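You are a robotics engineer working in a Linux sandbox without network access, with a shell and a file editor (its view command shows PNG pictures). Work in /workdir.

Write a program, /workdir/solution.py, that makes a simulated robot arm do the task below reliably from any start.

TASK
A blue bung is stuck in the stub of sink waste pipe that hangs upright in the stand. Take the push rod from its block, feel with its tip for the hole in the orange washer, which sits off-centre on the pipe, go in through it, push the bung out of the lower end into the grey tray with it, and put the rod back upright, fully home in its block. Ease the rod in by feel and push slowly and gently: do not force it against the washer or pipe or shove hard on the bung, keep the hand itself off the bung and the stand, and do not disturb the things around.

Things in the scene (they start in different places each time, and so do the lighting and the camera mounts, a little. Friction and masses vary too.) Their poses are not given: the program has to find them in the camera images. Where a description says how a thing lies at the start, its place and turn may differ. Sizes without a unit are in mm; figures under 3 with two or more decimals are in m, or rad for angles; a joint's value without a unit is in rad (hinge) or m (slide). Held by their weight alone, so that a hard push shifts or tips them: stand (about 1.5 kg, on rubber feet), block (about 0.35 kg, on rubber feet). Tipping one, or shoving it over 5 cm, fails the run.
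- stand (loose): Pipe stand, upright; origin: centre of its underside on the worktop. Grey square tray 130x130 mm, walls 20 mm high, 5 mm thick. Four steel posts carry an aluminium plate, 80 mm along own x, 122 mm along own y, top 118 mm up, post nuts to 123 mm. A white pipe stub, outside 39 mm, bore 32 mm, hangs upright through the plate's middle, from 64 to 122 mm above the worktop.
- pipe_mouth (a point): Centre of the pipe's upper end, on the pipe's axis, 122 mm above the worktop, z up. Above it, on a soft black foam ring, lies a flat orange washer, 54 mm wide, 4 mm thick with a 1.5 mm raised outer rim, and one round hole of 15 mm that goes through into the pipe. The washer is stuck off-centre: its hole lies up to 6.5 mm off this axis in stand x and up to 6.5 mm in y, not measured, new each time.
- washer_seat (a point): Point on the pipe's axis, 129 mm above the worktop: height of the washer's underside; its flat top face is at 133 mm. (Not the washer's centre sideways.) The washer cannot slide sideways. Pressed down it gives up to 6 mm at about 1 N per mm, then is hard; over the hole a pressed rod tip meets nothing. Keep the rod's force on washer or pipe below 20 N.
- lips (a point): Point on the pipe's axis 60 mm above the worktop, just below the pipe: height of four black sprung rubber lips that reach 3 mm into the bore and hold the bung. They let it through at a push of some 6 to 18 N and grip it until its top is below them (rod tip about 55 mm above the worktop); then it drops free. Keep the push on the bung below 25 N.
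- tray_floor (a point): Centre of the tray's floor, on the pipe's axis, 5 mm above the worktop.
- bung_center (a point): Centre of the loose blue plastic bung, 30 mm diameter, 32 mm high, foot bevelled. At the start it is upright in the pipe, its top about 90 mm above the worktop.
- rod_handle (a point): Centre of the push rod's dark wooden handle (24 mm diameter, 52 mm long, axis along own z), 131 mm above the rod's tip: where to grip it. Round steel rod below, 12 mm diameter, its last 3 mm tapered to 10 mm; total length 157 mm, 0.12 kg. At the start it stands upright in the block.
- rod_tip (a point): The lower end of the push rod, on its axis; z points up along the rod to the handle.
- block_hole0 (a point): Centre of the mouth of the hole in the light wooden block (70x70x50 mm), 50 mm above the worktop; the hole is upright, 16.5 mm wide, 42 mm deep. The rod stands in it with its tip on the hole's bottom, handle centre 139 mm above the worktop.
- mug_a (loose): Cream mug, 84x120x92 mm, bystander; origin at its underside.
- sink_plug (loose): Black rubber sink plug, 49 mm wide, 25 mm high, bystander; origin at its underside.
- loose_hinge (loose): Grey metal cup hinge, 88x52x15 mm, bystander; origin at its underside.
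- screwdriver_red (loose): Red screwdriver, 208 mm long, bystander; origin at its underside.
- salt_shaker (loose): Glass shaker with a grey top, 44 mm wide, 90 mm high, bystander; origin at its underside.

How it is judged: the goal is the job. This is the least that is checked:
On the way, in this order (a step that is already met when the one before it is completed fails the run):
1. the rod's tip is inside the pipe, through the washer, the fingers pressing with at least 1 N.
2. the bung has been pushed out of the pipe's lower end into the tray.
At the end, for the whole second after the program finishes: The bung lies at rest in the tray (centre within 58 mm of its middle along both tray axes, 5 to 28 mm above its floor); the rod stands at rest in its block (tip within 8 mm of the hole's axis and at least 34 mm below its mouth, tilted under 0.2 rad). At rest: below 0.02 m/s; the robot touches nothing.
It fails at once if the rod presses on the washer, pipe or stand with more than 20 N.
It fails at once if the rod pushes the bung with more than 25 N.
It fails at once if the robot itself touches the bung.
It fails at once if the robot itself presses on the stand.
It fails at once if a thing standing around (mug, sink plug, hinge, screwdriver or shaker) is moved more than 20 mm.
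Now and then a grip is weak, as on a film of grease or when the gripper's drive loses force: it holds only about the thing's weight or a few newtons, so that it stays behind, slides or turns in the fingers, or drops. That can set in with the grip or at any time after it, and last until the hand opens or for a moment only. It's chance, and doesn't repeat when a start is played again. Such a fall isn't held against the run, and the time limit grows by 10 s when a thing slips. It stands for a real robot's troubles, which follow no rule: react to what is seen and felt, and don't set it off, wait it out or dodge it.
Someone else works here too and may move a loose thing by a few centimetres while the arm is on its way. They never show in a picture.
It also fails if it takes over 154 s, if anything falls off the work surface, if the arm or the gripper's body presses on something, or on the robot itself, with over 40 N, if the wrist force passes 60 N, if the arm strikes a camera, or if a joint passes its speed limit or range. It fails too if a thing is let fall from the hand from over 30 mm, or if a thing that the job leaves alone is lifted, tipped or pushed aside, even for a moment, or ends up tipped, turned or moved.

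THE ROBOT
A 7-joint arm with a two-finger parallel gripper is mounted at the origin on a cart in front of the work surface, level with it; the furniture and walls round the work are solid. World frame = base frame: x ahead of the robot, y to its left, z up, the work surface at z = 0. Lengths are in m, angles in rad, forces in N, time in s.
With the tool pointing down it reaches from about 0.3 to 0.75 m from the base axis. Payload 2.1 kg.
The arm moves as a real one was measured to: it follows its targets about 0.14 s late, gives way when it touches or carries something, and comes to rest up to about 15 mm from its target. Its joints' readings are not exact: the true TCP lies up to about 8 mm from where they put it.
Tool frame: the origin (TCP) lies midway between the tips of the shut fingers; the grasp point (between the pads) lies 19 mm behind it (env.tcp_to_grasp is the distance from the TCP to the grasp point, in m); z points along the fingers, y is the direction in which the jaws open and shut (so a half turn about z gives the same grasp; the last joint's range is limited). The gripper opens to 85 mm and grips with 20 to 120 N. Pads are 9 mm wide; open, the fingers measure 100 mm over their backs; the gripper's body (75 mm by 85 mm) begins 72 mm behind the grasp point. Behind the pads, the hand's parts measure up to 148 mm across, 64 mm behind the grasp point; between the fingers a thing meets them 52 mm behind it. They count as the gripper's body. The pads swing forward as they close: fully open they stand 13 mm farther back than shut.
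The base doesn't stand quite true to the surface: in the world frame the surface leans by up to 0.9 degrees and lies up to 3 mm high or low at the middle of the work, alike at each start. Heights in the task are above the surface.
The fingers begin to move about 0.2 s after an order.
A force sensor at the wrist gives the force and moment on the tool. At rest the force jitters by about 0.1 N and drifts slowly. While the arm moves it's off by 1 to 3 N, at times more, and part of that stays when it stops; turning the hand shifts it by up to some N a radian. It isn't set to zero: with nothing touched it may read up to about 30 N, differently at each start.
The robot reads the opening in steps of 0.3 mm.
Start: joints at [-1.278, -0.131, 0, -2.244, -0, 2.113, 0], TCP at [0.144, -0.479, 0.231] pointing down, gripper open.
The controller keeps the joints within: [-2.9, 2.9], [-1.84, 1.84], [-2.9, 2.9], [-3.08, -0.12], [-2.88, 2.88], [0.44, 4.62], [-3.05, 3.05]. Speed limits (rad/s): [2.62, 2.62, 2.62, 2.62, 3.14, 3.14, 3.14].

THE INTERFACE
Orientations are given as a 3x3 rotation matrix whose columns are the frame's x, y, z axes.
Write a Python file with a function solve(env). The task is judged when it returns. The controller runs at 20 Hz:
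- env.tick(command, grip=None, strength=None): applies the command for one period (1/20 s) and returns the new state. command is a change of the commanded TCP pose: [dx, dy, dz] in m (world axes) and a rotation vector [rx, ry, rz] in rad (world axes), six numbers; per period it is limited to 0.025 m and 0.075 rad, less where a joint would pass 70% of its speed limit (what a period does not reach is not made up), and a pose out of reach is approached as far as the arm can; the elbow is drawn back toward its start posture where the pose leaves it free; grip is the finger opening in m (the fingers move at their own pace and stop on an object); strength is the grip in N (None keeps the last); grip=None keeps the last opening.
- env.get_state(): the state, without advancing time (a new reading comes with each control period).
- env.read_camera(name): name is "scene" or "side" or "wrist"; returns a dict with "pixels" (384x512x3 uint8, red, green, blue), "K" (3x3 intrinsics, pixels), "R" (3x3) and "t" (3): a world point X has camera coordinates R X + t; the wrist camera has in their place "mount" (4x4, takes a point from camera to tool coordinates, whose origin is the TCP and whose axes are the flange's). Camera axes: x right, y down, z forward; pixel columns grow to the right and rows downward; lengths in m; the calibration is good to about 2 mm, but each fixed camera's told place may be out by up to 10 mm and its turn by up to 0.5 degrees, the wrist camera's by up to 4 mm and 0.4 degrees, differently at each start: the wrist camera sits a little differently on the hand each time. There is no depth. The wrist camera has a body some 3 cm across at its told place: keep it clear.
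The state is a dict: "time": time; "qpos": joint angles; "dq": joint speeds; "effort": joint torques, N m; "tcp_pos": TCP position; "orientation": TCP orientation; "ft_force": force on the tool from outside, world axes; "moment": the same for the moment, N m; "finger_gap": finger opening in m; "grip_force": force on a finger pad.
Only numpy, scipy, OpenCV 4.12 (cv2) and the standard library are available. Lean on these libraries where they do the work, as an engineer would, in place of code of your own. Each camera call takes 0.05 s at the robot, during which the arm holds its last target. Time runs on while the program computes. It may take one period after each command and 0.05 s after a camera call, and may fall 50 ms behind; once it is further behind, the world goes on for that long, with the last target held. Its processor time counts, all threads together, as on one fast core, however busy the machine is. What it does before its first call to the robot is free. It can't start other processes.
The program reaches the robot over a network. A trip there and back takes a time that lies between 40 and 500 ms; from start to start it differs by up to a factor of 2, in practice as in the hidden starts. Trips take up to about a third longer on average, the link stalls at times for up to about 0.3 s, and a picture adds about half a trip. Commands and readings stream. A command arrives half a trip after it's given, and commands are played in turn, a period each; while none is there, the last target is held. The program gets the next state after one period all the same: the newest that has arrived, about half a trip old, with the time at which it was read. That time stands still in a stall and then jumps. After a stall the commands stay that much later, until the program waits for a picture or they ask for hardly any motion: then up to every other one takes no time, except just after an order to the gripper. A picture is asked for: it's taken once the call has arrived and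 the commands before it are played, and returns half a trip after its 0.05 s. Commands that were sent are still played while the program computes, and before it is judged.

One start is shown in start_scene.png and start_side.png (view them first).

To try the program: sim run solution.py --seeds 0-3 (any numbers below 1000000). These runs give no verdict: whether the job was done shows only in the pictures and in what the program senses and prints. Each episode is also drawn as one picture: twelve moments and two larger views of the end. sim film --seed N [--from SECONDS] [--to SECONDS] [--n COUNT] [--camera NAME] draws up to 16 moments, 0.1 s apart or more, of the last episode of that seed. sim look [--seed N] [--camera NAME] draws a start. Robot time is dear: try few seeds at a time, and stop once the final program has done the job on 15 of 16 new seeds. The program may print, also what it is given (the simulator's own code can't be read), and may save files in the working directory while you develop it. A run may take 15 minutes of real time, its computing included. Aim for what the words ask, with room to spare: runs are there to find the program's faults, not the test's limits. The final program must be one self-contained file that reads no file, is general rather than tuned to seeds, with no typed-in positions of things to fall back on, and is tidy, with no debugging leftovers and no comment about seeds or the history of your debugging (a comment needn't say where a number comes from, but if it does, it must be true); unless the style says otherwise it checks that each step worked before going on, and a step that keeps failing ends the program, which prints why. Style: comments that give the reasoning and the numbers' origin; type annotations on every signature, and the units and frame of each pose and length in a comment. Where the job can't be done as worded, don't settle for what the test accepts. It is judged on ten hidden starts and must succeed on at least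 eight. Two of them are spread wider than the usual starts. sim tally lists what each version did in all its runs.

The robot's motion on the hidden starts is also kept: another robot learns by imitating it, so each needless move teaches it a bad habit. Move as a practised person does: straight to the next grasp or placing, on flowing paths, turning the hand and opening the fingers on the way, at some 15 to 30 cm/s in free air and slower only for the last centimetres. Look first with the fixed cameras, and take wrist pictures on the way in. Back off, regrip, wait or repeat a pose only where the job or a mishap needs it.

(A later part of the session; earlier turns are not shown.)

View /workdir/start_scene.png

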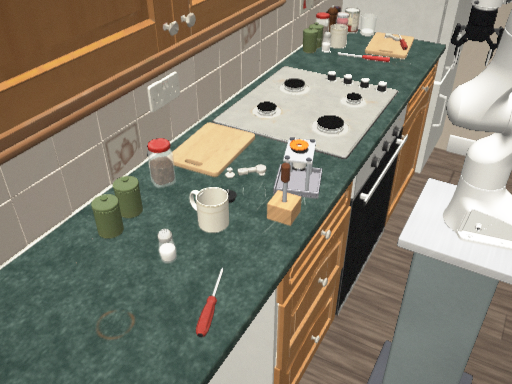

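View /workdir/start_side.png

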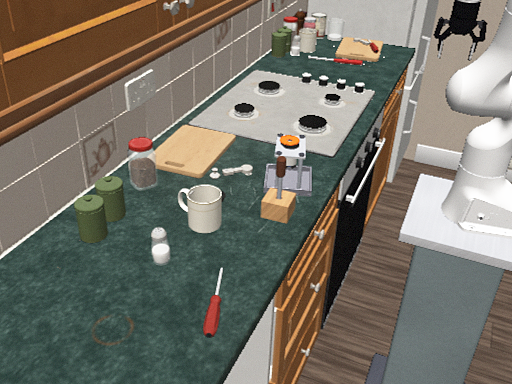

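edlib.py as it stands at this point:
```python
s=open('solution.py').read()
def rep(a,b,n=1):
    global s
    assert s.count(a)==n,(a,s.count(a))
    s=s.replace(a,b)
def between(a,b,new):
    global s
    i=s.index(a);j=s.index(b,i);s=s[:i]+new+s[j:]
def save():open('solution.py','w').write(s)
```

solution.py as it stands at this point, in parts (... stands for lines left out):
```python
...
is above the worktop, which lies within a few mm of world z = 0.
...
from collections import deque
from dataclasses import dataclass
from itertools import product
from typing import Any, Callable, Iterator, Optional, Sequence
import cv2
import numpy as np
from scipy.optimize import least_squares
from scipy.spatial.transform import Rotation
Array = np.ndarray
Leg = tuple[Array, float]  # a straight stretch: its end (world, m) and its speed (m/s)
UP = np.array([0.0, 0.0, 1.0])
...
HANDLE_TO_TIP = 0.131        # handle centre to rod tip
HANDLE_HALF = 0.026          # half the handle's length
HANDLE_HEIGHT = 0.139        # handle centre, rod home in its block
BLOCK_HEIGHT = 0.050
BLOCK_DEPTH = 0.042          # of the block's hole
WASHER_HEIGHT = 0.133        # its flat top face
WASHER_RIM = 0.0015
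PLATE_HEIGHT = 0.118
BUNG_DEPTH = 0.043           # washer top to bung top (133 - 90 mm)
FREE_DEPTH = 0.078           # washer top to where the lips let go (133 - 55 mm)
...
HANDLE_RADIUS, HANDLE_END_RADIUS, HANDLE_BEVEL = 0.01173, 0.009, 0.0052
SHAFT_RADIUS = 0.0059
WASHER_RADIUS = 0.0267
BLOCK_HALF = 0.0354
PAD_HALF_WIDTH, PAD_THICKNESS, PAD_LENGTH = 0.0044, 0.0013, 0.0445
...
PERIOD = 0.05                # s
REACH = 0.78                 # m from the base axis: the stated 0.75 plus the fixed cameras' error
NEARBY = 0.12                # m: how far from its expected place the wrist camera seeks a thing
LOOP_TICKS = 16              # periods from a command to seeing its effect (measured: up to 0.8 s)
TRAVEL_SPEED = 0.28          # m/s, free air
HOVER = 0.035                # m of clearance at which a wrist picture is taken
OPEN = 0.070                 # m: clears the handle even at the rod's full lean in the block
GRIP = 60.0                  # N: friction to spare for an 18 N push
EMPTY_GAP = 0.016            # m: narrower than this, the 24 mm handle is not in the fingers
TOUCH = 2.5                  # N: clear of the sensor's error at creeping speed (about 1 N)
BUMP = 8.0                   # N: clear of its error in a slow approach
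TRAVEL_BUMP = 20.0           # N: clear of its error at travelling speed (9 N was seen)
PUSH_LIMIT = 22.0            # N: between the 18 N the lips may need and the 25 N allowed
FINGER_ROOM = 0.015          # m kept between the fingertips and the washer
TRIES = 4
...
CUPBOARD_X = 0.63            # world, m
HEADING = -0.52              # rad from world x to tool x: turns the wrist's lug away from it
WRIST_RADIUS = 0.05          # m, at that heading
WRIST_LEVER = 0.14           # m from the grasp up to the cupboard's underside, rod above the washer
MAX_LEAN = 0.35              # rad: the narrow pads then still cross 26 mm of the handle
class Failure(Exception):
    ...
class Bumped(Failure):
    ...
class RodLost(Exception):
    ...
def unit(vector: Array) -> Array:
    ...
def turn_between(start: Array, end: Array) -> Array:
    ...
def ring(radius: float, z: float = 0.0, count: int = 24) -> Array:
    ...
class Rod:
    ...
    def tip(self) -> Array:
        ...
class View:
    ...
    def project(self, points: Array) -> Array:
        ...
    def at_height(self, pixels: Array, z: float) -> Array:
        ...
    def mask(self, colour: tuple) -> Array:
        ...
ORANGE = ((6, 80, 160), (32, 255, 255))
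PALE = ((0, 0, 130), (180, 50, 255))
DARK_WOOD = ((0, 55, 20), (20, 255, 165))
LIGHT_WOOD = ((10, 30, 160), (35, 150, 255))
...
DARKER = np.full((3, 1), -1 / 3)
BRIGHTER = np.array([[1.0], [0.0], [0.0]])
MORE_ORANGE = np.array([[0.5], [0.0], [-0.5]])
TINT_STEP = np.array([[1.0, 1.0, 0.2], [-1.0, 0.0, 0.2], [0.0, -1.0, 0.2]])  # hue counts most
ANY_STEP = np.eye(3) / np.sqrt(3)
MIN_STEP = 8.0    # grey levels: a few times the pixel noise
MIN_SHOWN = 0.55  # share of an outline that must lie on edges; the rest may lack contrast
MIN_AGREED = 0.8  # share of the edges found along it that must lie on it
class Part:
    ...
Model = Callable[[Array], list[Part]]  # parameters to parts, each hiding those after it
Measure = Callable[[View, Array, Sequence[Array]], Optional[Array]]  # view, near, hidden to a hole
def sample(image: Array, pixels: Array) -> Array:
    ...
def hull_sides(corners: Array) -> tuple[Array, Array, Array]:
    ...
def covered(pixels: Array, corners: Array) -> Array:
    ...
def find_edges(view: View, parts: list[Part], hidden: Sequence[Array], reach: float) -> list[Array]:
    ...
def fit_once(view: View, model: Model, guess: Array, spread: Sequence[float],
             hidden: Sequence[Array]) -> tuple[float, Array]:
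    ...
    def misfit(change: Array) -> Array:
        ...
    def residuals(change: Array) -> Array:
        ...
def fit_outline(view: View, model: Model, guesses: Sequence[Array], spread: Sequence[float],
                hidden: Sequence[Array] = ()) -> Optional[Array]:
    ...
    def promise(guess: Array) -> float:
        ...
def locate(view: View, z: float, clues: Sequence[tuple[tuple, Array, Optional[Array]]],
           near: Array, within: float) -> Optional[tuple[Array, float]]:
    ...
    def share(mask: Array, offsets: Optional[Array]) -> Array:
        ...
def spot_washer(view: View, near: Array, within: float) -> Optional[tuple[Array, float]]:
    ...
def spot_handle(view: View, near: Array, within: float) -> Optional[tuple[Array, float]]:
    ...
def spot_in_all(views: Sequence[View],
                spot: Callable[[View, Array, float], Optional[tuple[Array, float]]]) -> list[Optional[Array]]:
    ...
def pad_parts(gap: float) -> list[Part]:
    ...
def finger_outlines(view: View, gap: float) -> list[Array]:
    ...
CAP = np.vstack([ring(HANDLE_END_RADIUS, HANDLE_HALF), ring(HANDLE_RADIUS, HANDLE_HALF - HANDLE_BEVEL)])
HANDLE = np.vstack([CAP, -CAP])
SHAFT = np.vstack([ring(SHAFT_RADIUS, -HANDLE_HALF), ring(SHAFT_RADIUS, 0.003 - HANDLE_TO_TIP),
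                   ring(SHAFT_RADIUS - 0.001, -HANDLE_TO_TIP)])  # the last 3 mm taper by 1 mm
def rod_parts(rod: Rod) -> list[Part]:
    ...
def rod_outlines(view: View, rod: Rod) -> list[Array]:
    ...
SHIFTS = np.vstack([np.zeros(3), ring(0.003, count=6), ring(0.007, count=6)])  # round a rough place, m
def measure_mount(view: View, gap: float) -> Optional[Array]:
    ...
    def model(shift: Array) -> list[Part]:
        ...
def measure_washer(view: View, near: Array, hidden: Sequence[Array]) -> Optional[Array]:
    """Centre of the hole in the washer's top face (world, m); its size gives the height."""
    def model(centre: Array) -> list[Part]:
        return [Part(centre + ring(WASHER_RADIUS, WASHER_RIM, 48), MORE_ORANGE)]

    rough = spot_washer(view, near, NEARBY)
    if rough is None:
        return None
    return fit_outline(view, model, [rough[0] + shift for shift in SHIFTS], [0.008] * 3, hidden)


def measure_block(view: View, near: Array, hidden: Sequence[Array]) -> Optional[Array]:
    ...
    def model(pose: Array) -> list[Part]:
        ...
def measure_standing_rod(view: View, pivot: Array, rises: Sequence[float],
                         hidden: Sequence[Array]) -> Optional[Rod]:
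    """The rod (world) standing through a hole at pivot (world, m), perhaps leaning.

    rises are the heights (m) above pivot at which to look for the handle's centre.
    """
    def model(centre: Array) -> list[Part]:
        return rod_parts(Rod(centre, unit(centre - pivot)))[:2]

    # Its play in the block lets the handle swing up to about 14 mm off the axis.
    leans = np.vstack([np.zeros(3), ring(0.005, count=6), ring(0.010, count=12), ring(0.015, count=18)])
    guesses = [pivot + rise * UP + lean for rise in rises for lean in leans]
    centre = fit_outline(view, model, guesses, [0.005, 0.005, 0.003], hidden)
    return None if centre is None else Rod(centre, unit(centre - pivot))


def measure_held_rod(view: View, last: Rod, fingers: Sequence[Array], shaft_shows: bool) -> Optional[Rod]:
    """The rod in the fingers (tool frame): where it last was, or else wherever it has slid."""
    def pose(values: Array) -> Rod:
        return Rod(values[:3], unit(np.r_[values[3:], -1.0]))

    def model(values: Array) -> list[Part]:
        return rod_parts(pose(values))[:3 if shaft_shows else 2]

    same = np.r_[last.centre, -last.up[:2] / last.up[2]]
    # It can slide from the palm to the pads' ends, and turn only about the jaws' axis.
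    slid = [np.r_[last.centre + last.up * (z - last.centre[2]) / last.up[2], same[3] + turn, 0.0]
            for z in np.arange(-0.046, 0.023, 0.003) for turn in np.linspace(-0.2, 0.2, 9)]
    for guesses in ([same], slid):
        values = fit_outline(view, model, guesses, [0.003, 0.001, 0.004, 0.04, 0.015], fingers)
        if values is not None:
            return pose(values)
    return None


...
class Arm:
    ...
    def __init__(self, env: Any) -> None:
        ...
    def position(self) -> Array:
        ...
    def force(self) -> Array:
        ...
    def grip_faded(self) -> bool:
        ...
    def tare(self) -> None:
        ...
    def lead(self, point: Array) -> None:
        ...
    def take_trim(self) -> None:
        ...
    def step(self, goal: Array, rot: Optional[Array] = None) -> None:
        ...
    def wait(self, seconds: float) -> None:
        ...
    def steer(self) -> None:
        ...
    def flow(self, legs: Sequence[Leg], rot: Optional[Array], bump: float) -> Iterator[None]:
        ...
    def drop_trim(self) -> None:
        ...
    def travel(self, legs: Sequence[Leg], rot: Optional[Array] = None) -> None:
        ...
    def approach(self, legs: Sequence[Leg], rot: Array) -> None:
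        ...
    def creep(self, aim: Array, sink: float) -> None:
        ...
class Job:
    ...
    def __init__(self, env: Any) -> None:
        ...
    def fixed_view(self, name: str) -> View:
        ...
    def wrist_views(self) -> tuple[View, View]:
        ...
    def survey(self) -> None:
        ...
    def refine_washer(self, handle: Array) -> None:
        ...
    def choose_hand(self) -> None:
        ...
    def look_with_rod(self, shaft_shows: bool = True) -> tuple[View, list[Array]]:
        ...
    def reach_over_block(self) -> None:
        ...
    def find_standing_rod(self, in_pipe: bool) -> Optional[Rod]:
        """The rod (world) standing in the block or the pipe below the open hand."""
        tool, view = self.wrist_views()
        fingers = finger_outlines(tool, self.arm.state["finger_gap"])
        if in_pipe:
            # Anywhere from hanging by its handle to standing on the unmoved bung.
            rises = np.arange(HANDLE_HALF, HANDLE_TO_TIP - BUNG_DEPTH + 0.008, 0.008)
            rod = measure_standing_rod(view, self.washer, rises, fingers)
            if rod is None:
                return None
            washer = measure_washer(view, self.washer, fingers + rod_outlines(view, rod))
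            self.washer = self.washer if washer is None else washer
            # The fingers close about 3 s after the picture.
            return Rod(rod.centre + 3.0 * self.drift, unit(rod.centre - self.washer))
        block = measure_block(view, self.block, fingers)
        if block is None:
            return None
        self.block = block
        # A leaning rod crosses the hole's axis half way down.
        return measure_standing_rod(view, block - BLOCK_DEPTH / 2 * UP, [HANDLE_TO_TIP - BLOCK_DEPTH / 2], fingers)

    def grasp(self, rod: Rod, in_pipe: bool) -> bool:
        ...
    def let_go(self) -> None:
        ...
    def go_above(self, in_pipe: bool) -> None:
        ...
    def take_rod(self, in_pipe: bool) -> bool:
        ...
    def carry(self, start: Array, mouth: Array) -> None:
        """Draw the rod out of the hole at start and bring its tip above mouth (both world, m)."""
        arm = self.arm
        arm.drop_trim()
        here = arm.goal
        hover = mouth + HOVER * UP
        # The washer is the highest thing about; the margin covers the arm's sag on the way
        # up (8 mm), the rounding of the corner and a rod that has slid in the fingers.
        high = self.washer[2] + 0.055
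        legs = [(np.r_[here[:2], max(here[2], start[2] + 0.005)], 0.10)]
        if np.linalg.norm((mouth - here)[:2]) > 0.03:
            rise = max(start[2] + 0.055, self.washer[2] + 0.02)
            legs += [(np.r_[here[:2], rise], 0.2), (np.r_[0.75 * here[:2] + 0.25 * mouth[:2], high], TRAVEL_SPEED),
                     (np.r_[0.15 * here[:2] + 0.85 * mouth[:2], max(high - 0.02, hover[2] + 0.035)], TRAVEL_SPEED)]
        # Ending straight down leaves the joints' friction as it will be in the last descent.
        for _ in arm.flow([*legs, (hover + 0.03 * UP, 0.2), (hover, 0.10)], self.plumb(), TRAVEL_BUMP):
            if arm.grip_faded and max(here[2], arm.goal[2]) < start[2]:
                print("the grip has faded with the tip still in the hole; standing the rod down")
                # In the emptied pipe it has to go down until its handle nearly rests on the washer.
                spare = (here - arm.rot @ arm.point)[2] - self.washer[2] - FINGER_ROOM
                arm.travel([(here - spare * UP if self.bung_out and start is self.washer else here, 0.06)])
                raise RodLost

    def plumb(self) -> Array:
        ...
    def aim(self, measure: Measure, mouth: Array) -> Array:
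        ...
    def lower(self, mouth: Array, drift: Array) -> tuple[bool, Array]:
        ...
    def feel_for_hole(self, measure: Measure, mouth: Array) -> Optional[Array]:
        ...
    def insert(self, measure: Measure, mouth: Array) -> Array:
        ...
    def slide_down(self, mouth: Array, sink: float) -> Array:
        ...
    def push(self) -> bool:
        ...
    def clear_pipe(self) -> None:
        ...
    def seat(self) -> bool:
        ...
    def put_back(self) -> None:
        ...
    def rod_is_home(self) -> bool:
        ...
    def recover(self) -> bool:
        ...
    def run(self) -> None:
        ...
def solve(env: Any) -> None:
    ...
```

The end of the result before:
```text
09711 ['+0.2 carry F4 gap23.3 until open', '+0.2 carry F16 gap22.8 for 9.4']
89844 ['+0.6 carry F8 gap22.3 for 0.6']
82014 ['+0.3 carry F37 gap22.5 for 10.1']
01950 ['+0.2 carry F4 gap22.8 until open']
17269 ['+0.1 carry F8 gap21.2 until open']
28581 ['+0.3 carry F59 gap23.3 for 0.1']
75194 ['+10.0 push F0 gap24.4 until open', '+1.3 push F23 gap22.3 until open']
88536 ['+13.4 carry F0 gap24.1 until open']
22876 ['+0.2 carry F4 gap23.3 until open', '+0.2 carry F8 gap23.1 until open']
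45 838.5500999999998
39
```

```bash
cd /workdir && cat > t17.py <<'E'
import pickle,glob,cv2,numpy as np,sys,time
import solution as S
np.set_printoptions(precision=1,suppress=True,linewidth=220)
L=[];_f=S.fit_once
def fo(view,model,guess,spread,hidden):
    r=_f(view,model,guess,spread,hidden);L.append((r,model,hidden));return r
S.fit_once=fo;ims=[]
for a in sys.argv[1:]:
    n,j=a.split(':');j=int(j)
    D=pickle.load(open(glob.glob('data/run_*%s.pkl'%n)[0],'rb'));c,s=D['pics'][2][1:3];M=c['mount']
    sh=S.measure_mount(S.View(c['pixels'].astype(np.float32),c['K'],M[:3,:3],M[:3,3]),s['finger_gap'])
    near=[r for jj,nn,r,p,t in D['fits'] if nn=='measure_washer' and r is not None][0]
    c,s=D['pics'][j][1:3];px=c['pixels'].astype(np.float32);tool=S.View(px,c['K'],M[:3,:3],M[:3,3]+sh);R=s['orientation'];w=S.View(px,c['K'],R@M[:3,:3],s['tcp_pos']+R@tool.origin)
    hid=S.finger_outlines(tool,s['finger_gap']);L.clear()
    W=S.measure_washer(w,near,hid);print(a,'washer',near*1e3,W if W is None else W*1e3,[l[0][0] for l in L],S.spot_washer(w,near,.12))
    L.clear();r=S.measure_standing_rod(w,near if W is None else W,np.arange(.026,.096,.008),hid);print(r and (r.centre*1e3,r.up*1e3))
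    im=cv2.resize(c['pixels'][...,::-1],None,fx=5,fy=5,interpolation=cv2.INTER_CUBIC);best=None
    for (q,v),model,h in L:
        st,en,sha,no,ed,pk=S.find_edges(w,model(v),h,2.);co=w.project(np.vstack([p.points for p in model(v)]));mis=((co[st]*(1-sha)+co[en]*sha-ed)*no).sum(1);on=(pk>8)&(abs(mis)<1)
        print('  ',round(q,2),v*1e3,len(pk),(pk>8).sum(),on.sum())
        if best is None or on.mean()>best[0]:best=(on.mean(),co[st]*(1-sha)+co[en]*sha,on,pk)
    for p,o,k in zip(*best[1:]):cv2.circle(im,tuple((p*5+2).astype(int)),2,(0,255,0) if o else (0,0,255) if k>8 else (255,0,0),-1)
    ims.append(im[650:1300,850:1450])
cv2.imwrite('pics/m.png',np.hstack(ims))
E
python3 t17.py 88536:4 75194:5 75194:7
```

View /workdir/pics/m.png

```text
88536:4 washer [477.3  61.8 131.6] [476.9  62.4 130.7] [np.float64(1.0)] (array([0.5, 0.1, 0.1]), 0.4280725959688425)
None
   0.0 [476.7  62.8 165.6] 71 71 41
   0.0 [477.2  62.2 159.5] 71 71 49
   0.0 [473.9  67.9 188.5] 69 55 41
   0.0 [475.2  65.8 178.9] 70 67 38
75194:5 washer [458.4 131.4 133.2] [458.1 131.9 133. ] [np.float64(0.8041237113402062), np.float64(0.8041237113402062), np.float64(0.8041237113402062), np.float64(0.8041237113402062)] (array([0.5, 0.1, 0.1]), 0.5366210303602408)
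(array([459.6, 133.8, 218.6]), array([ 17.2,  21.5, 999.6]))
   0.81 [459.9 133.5 217.4] 94 94 76
   0.0 [462.6 130.6 205.4] 93 90 48
   0.0 [465.4 127.4 192. ] 91 78 42
   0.82 [459.6 133.8 218.6] 95 95 78
75194:7 washer [458.4 131.4 133.2] [458.1 131.9 132.8] [np.float64(0.8041237113402062), np.float64(0.8041237113402062), np.float64(0.8041237113402062), np.float64(0.8041237113402062)] (array([0.5, 0.1, 0.1]), 0.5947585694739246)
(array([459.3, 134.3, 218.3]), array([ 13. ,  28.8, 999.5]))
   0.82 [459.5 134.1 217.1] 94 94 78
   0.82 [459.8 133.8 215.5] 94 94 78
   0.0 [465.1 128.1 191.1] 90 78 39
   0.83 [459.3 134.3 218.3] 94 94 78
```

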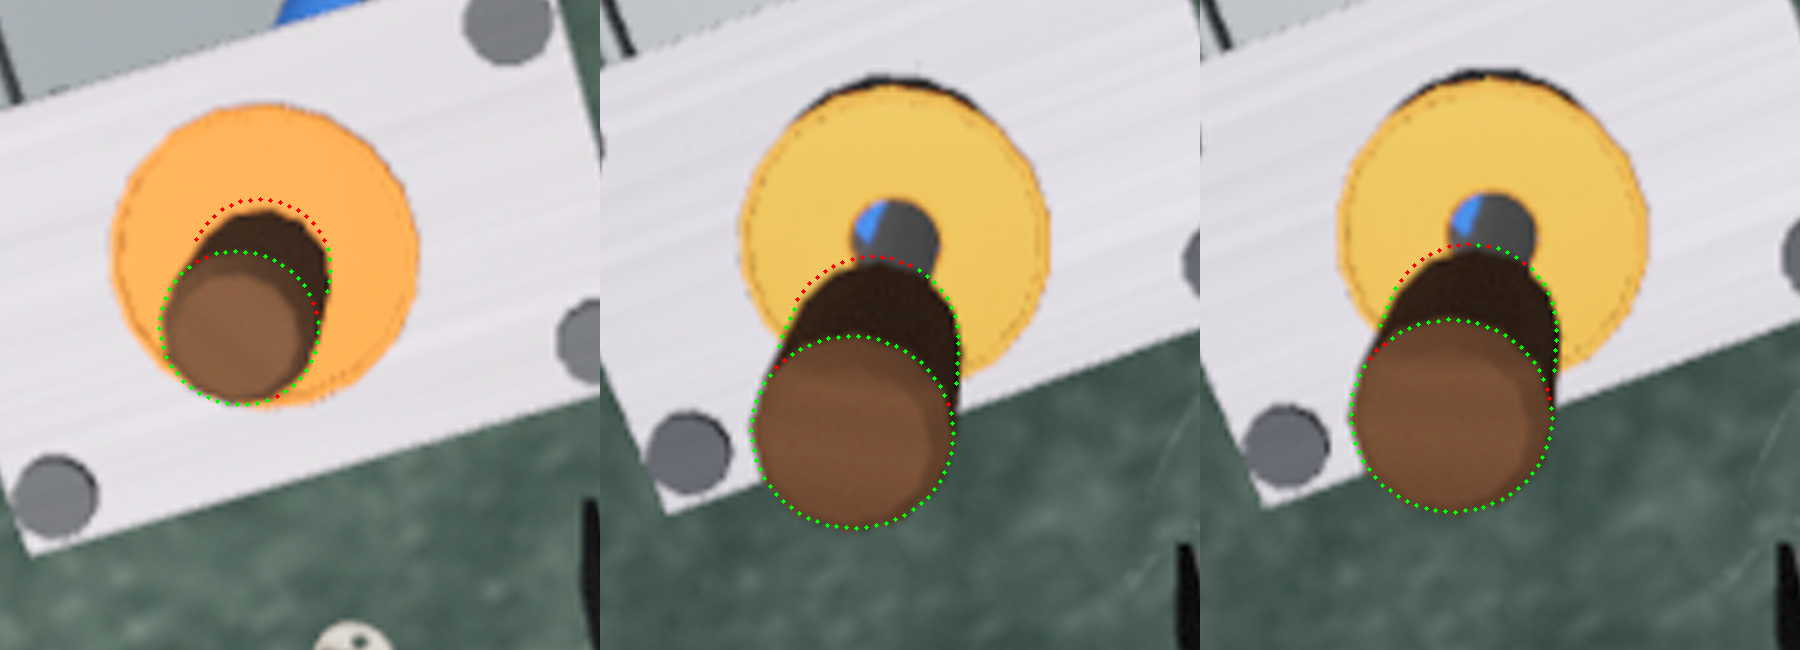

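```bash
cd /workdir && cat > ed9.py <<'E'
from edlib import *
between('''    def model(centre: Array) -> list[Part]:
        return rod_parts(Rod(centre, unit(centre - pivot)))''','def measure_held_rod','''    def pose(values: Array) -> Rod:
        """From the handle's centre and the shaft's sideways play at the pivot (world, m)."""
        return Rod(values[:3], unit(values[:3] - pivot - np.r_[values[3:], 0.0]))

    def model(values: Array) -> list[Part]:
        return rod_parts(pose(values))[:2]

    # Its play in the block lets it lean by up to about 0.13 rad.
    leans = np.vstack([np.zeros(3), ring(0.045, count=6), ring(0.09, count=12), ring(0.135, count=18)])
    guesses = [np.r_[pivot + rise * (UP + lean), 0.0, 0.0] for rise in rises for lean in leans]
    values = fit_outline(view, model, guesses, [0.005, 0.005, 0.003, 0.001, 0.001], hidden)
    return None if values is None else pose(values)


''')
between('''            # Anywhere from hanging by its handle''','''        block = measure_block(view, self.block, fingers)''','''            washer = measure_washer(view, self.washer, fingers)
            self.washer = self.washer if washer is None else washer
            # Anywhere from hanging by its handle to standing on the unmoved bung.
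            rises = np.arange(HANDLE_HALF, HANDLE_TO_TIP - BUNG_DEPTH + 0.008, 0.008)
            rod = measure_standing_rod(view, self.washer, rises, fingers)
            # The fingers close about 3 s after the picture.
            return None if rod is None else Rod(rod.centre + 3.0 * self.drift, rod.up)
''')
between('''        # Ending straight down leaves''','''    def plumb''','''        in_hole = arm.position[2] < start[2] - 0.010
        # Ending straight down leaves the joints' friction as it will be in the last descent.
        for _ in arm.flow([*legs, (hover + 0.03 * UP, 0.2), (hover, 0.10)], self.plumb(), TRAVEL_BUMP):
            in_hole = in_hole and arm.goal[2] < start[2]
            if in_hole and arm.grip_faded:
                print("the grip has faded with the tip still in the hole; standing the rod down")
                self.stand_down(here, in_empty_pipe=self.bung_out and start is self.washer)
                raise RodLost

    def stand_down(self, tip: Array, in_empty_pipe: bool) -> None:
        """Lower the rod back to where its tip was (world, m), or until it meets something.

        In the emptied pipe it goes on down until the handle nearly rests on the washer.
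        """
        arm = self.arm
        lowest = self.washer[2] + FINGER_ROOM + (arm.rot @ arm.point)[2] if in_empty_pipe else tip[2]
        while arm.goal[2] > lowest and arm.force[2] < BUMP / 2:
            arm.creep(tip, 0.025)

''')
save()
E
python3 ed9.py; python3 t17.py 88536:4 75194:5 75194:7;  python3 t14.py 0 > o_new2.txt; paste <(cut -c1-42 o_new.txt) <(cut -c1-200 o_new2.txt)
```

```text
88536:4 washer [477.3  61.8 131.6] [476.9  62.4 130.7] [np.float64(1.0)] (array([0.5, 0.1, 0.1]), 0.4280725959688425)
(array([478.3,  61.3, 157.3]), array([-28.5,  16.8, 999.5]))
   0.93 [478.3  61.3 157.6   2.1  -1.5] 69 69 64
   0.91 [478.3  61.4 157.7   2.1  -1.5] 69 69 63
   0.94 [478.3  61.3 157.3   2.1  -1.5] 69 69 65
   0.91 [478.3  61.4 157.8   2.1  -1.5] 69 69 64
75194:5 washer [458.4 131.4 133.2] [458.1 131.9 133. ] [np.float64(0.8041237113402062), np.float64(0.8041237113402062), np.float64(0.8041237113402062), np.float64(0.8041237113402062)] (array([0.5, 0.1, 0.1]), 0.5366210303602408)
(array([460.3, 133.3, 217. ]), array([ -1.6,  22.5, 999.7]))
   0.97 [460.3 133.3 217.    2.3  -0.5] 93 93 90
75194:7 washer [458.4 131.4 133.2] [458.1 131.9 132.8] [np.float64(0.8041237113402062), np.float64(0.8041237113402062), np.float64(0.8041237113402062), np.float64(0.8041237113402062)] (array([0.5, 0.1, 0.1]), 0.5947585694739246)
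(array([460.1, 133.7, 215.5]), array([ -0.4,  26.7, 999.6]))
   0.92 [459.9 134.  216.9   2.   -0.3] 92 92 86
   0.92 [459.6 134.2 218.1   2.   -0.3] 92 92 85
   0.95 [460.1 133.7 215.5   2.   -0.4] 93 93 87
   0.94 [459.4 134.4 219.1   2.   -0.3] 93 93 87
09000 [420.4 351.8  51.5] 0.01/88.5 B [420	09000 [420.4 351.8  51.5] 0.01/88.4 B [420.4 351.6  52.4] [419.9 351.6  52.3] 0.02/88.6
09711 [432.7 238.7  50.4] 0.01/89.4 [432.7	09711 [432.7 238.7  50.4] 0.01/89.4 [432.7 238.8  50.3] 0.01/89.3 B [432.6 238.9  50.3] [432.5 238.7  50.2] 0.01/89.3
11954 [515.4 259.   49.8] 0.01/89.1 B [515	11954 [515.4 259.   49.8] 0.01/89.2 B [515.1 259.6  50.8] [514.9 259.8  50.8] 0.02/89.0
89844 [385.6 294.4  52.3] 0.09/88.7 B [385	89844 [385.6 294.4  52.3] 0.09/88.6 B [385.9 294.9  51.4] [385.3 294.3  51.6] 0.11/87.9
26890 [492.5 364.7  50.2] 0.01/89.6 B [491	26890 [492.5 364.7  50.2] 0.01/89.6 B [491.5 365.5  51.1] [490.9 365.7  51.3] 0.01/89.4
59504 [400.8 311.   51.2] 0.01/89.8 B [400	59504 [400.8 311.   51.2] 0.02/89.8 B [400.6 311.2  51.1] [400.6 311.   51. ] 0.02/89.9
45311 [432.  440.1  51.9] 0.02/90.2 B [430	45311 [432.  440.1  51.9] 0.02/90.2 B [430.8 440.6  52.8] [430.5 440.7  52.8] 0.03/90.0
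95365 [437.5 291.6  51. ] 0.01/89.0	95365 [437.5 291.6  51. ] 0.01/89.1
75914 [554.7 215.   48.4] 0.01/90.0	75914 [554.7 215.   48.4] 0.01/90.0
82014 [406.  301.7  52. ] 0.01/89.1 B [405	82014 [406.  301.7  52. ] 0.02/89.0 B [405.6 301.9  52.3] [405.2 301.4  52. ] 0.04/89.3
00655 [410.9 314.7  51.5] 0.01/89.1 B [410	00655 [410.9 314.7  51.5] 0.01/89.0 B [410.9 314.8  51.2] [410.8 314.7  51.4] 0.02/89.3
47802 [513.4 268.1  49.6] 0.01/89.6 B [512	47802 [513.4 268.1  49.6] 0.01/89.6 B [512.9 268.8  50.6] [512.6 269.   50.7] 0.01/89.3
18123 [401.  308.8  52. ] 0.01/88.8 B [400	18123 [401.  308.8  52. ] 0.02/88.7 B [400.8 309.   52. ] [400.9 308.7  51.8] 0.02/88.7
79301 [554.2 214.1  47.9] 0.01/90.3 B [553	79301 [554.2 214.1  47.9] 0.01/90.4 B [553.8 215.1  49.4] [553.2 215.2  49.6] 0.01/90.2
61559 [436.6 290.8  51. ] 0.01/88.8 B [436	61559 [436.6 290.8  51. ] 0.01/88.7 B [436.2 291.5  51.1] [436.1 291.4  51.2] 0.01/88.8
07215 [431.6 438.1  51.9] 0.01/90.2 B [430	07215 [431.6 438.1  51.9] 0.01/90.2 B [430.  438.6  52.6] [429.6 438.7  53. ] 0.11/88.8
41037 [497.  282.   49.6] 0.01/90.0 B [496	41037 [497.  282.   49.6] 0.01/90.0 B [496.3 282.9  51.2] [496.1 282.9  51.1] 0.01/89.4
41740 [384.9 294.   52.4] 0.09/88.7 B [385	41740 [384.9 294.   52.4] 0.09/88.8 B [385.2 294.3  51.1] B [385.2 294.2  51.1] B [385.1 294.4  51.1] B [385.  294.5  50.9] [384.7 293.9  51.1] 0.09/89.1
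82251 [431.4 438.1  51.9] 0.01/90.2 B [430	82251 [431.4 438.1  51.9] 0.01/90.2 B [430.  438.7  52.9] B [429.9 438.7  52.8] B [429.4 439.1  52.8] B [429.2 439.4  52.9] [429.6 438.9  52.8] 0.00/90.0
00423 [497.  282.   49.6] 0.01/90.0 B [496	00423 [497.  282.   49.6] 0.01/90.0 B [496.4 282.9  51.1] B [496.3 282.9  51.1] B [496.1 282.9  51. ] B [496.1 283.   50.8] [496.1 283.   51.3] 0.09/88.4
49313 [497.1 282.   49.5] 0.01/90.1	49313 [497.1 282.   49.5] 0.01/90.0
01950 [384.9 294.   52.4] 0.09/88.7 [384.6	01950 [384.9 294.   52.4] 0.09/88.7 [384.6 294.   51.4] 0.08/88.5
16959 [384.9 294.   52.5] 0.09/88.5 B [385	16959 [384.9 294.   52.5] 0.09/88.6 B [385.1 294.4  51.1] [384.7 293.8  51.1] 0.07/89.0
80891 [406.  301.3  51.8] 0.01/89.1 B [405	80891 [406.  301.3  51.8] 0.01/89.1 B [405.8 301.7  51.6] [405.9 301.4  51.5] 0.01/89.2
81601 [431.1 438.1  51.9] 0.01/90.2 B [430	81601 [431.1 438.1  51.9] 0.01/90.2 B [430.  438.7  52.6] [429.7 438.7  52.7] 0.01/89.8
54739 [497.  282.   49.9] 0.01/89.3 B [496	54739 [497.  282.   49.9] 0.01/89.3 B [496.4 282.9  51.2] [496.2 282.9  51.1] 0.03/89.5
51720 [400.4 311.1  50.6] 0.01/89.8	51720 [400.4 311.1  50.6] 0.01/89.9
40649 [493.2 365.   49.6] 0.01/89.6	40649 [493.2 365.   49.6] 0.01/89.7
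17269 [400.6 309.4  50.7] 0.01/89.2 [401. 	17269 [400.6 309.4  50.7] 0.02/89.2 [401.  308.9  51.3] 0.07/89.9 B [401.3 309.2  51.7] [400.8 308.8  51.3] 0.00/89.4
73724 [420.8 350.9  51.5] 0.01/88.4 B [420	73724 [420.8 350.9  51.5] 0.01/88.4 B [420.1 351.9  52.7] [420.  352.   52.8] 0.02/88.0
89815 [410.5 314.1  51.3] 0.01/89.6 B [410	89815 [410.5 314.1  51.3] 0.01/89.4 B [410.5 314.3  51.4] [410.4 314.2  51.4] 0.02/89.4
28581 [516.1 258.1  50.1] 0.01/88.2 [515.4	28581 [516.1 258.1  50.1] 0.01/88.1 [515.4 259.4  51.7] 0.00/88.0 B [515.7 259.3  51.5] [517.  254.4  54.8] 0.01/85.2
mount [91.  91.  91.7 92.  94.2 97. ] 53.0	15391 [514.  245.2  49.4] 0.00/88.9 B [513.6 246.2  50.3] B [513.4 246.6  50.2] [512.6 247.1  50.3] 0.01/89.1
block open [68.7 70.2 70.7 72.3 89.4 99. ]	30283 [462.1 226.   50.2] 0.01/89.4 B [462.1 226.3  50.1] B [461.7 226.4  49.9] [461.8 226.2  50.2] 0.03/89.0
standing [83.3 84.7 88.3 90.4 94.7 98.3] 9	75194 [410.8 294.   51.1] 0.01/89.8 B [410.8 294.2  50.7] [410.6 294.1  50.7] 0.02/89.9
held [ 83.1  83.5  85.2  86.1  96.7 100. ]	88536 [404.6 245.   51.8] 0.01/88.9 [404.3 245.1  50.9] NOROD
dtip [0.1 0.1 0.1 0.1 0.5 0.8] 0.0	22876 [469.9 409.4  53. ] 0.02/88.9 [466.1 410.8  53.5] 0.03/88.9 [465.8 410.7  53.3] 0.12/88.1 B [467.2 410.1  53.1] [465.8 410.4  53. ] 0.05/89.2
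measure_washer [100. 100. 100. 100. 100. 1	mount [91.  91.  91.7 92.  94.2 97. ] 53.0
measure_block [ 88.4  89.6  90.7  92.2  98	block open [ 68.7  70.2  70.7  72.3  89.3 100. ] 332.0
	standing [ 0.  82.2 84.7 90.3 95.7 98.3] 99.0
	held [ 66.7  72.9  76.   83.1  96.5 100. ] 34.0
	dtip [0.  0.  0.  0.  0.4 0.8] 0.0
	measure_washer [ 98. 100. 100. 100. 100. 100.] 35.0
	measure_block [ 87.3  88.4  89.6  90.7  98.9 100. ] 406.0
```

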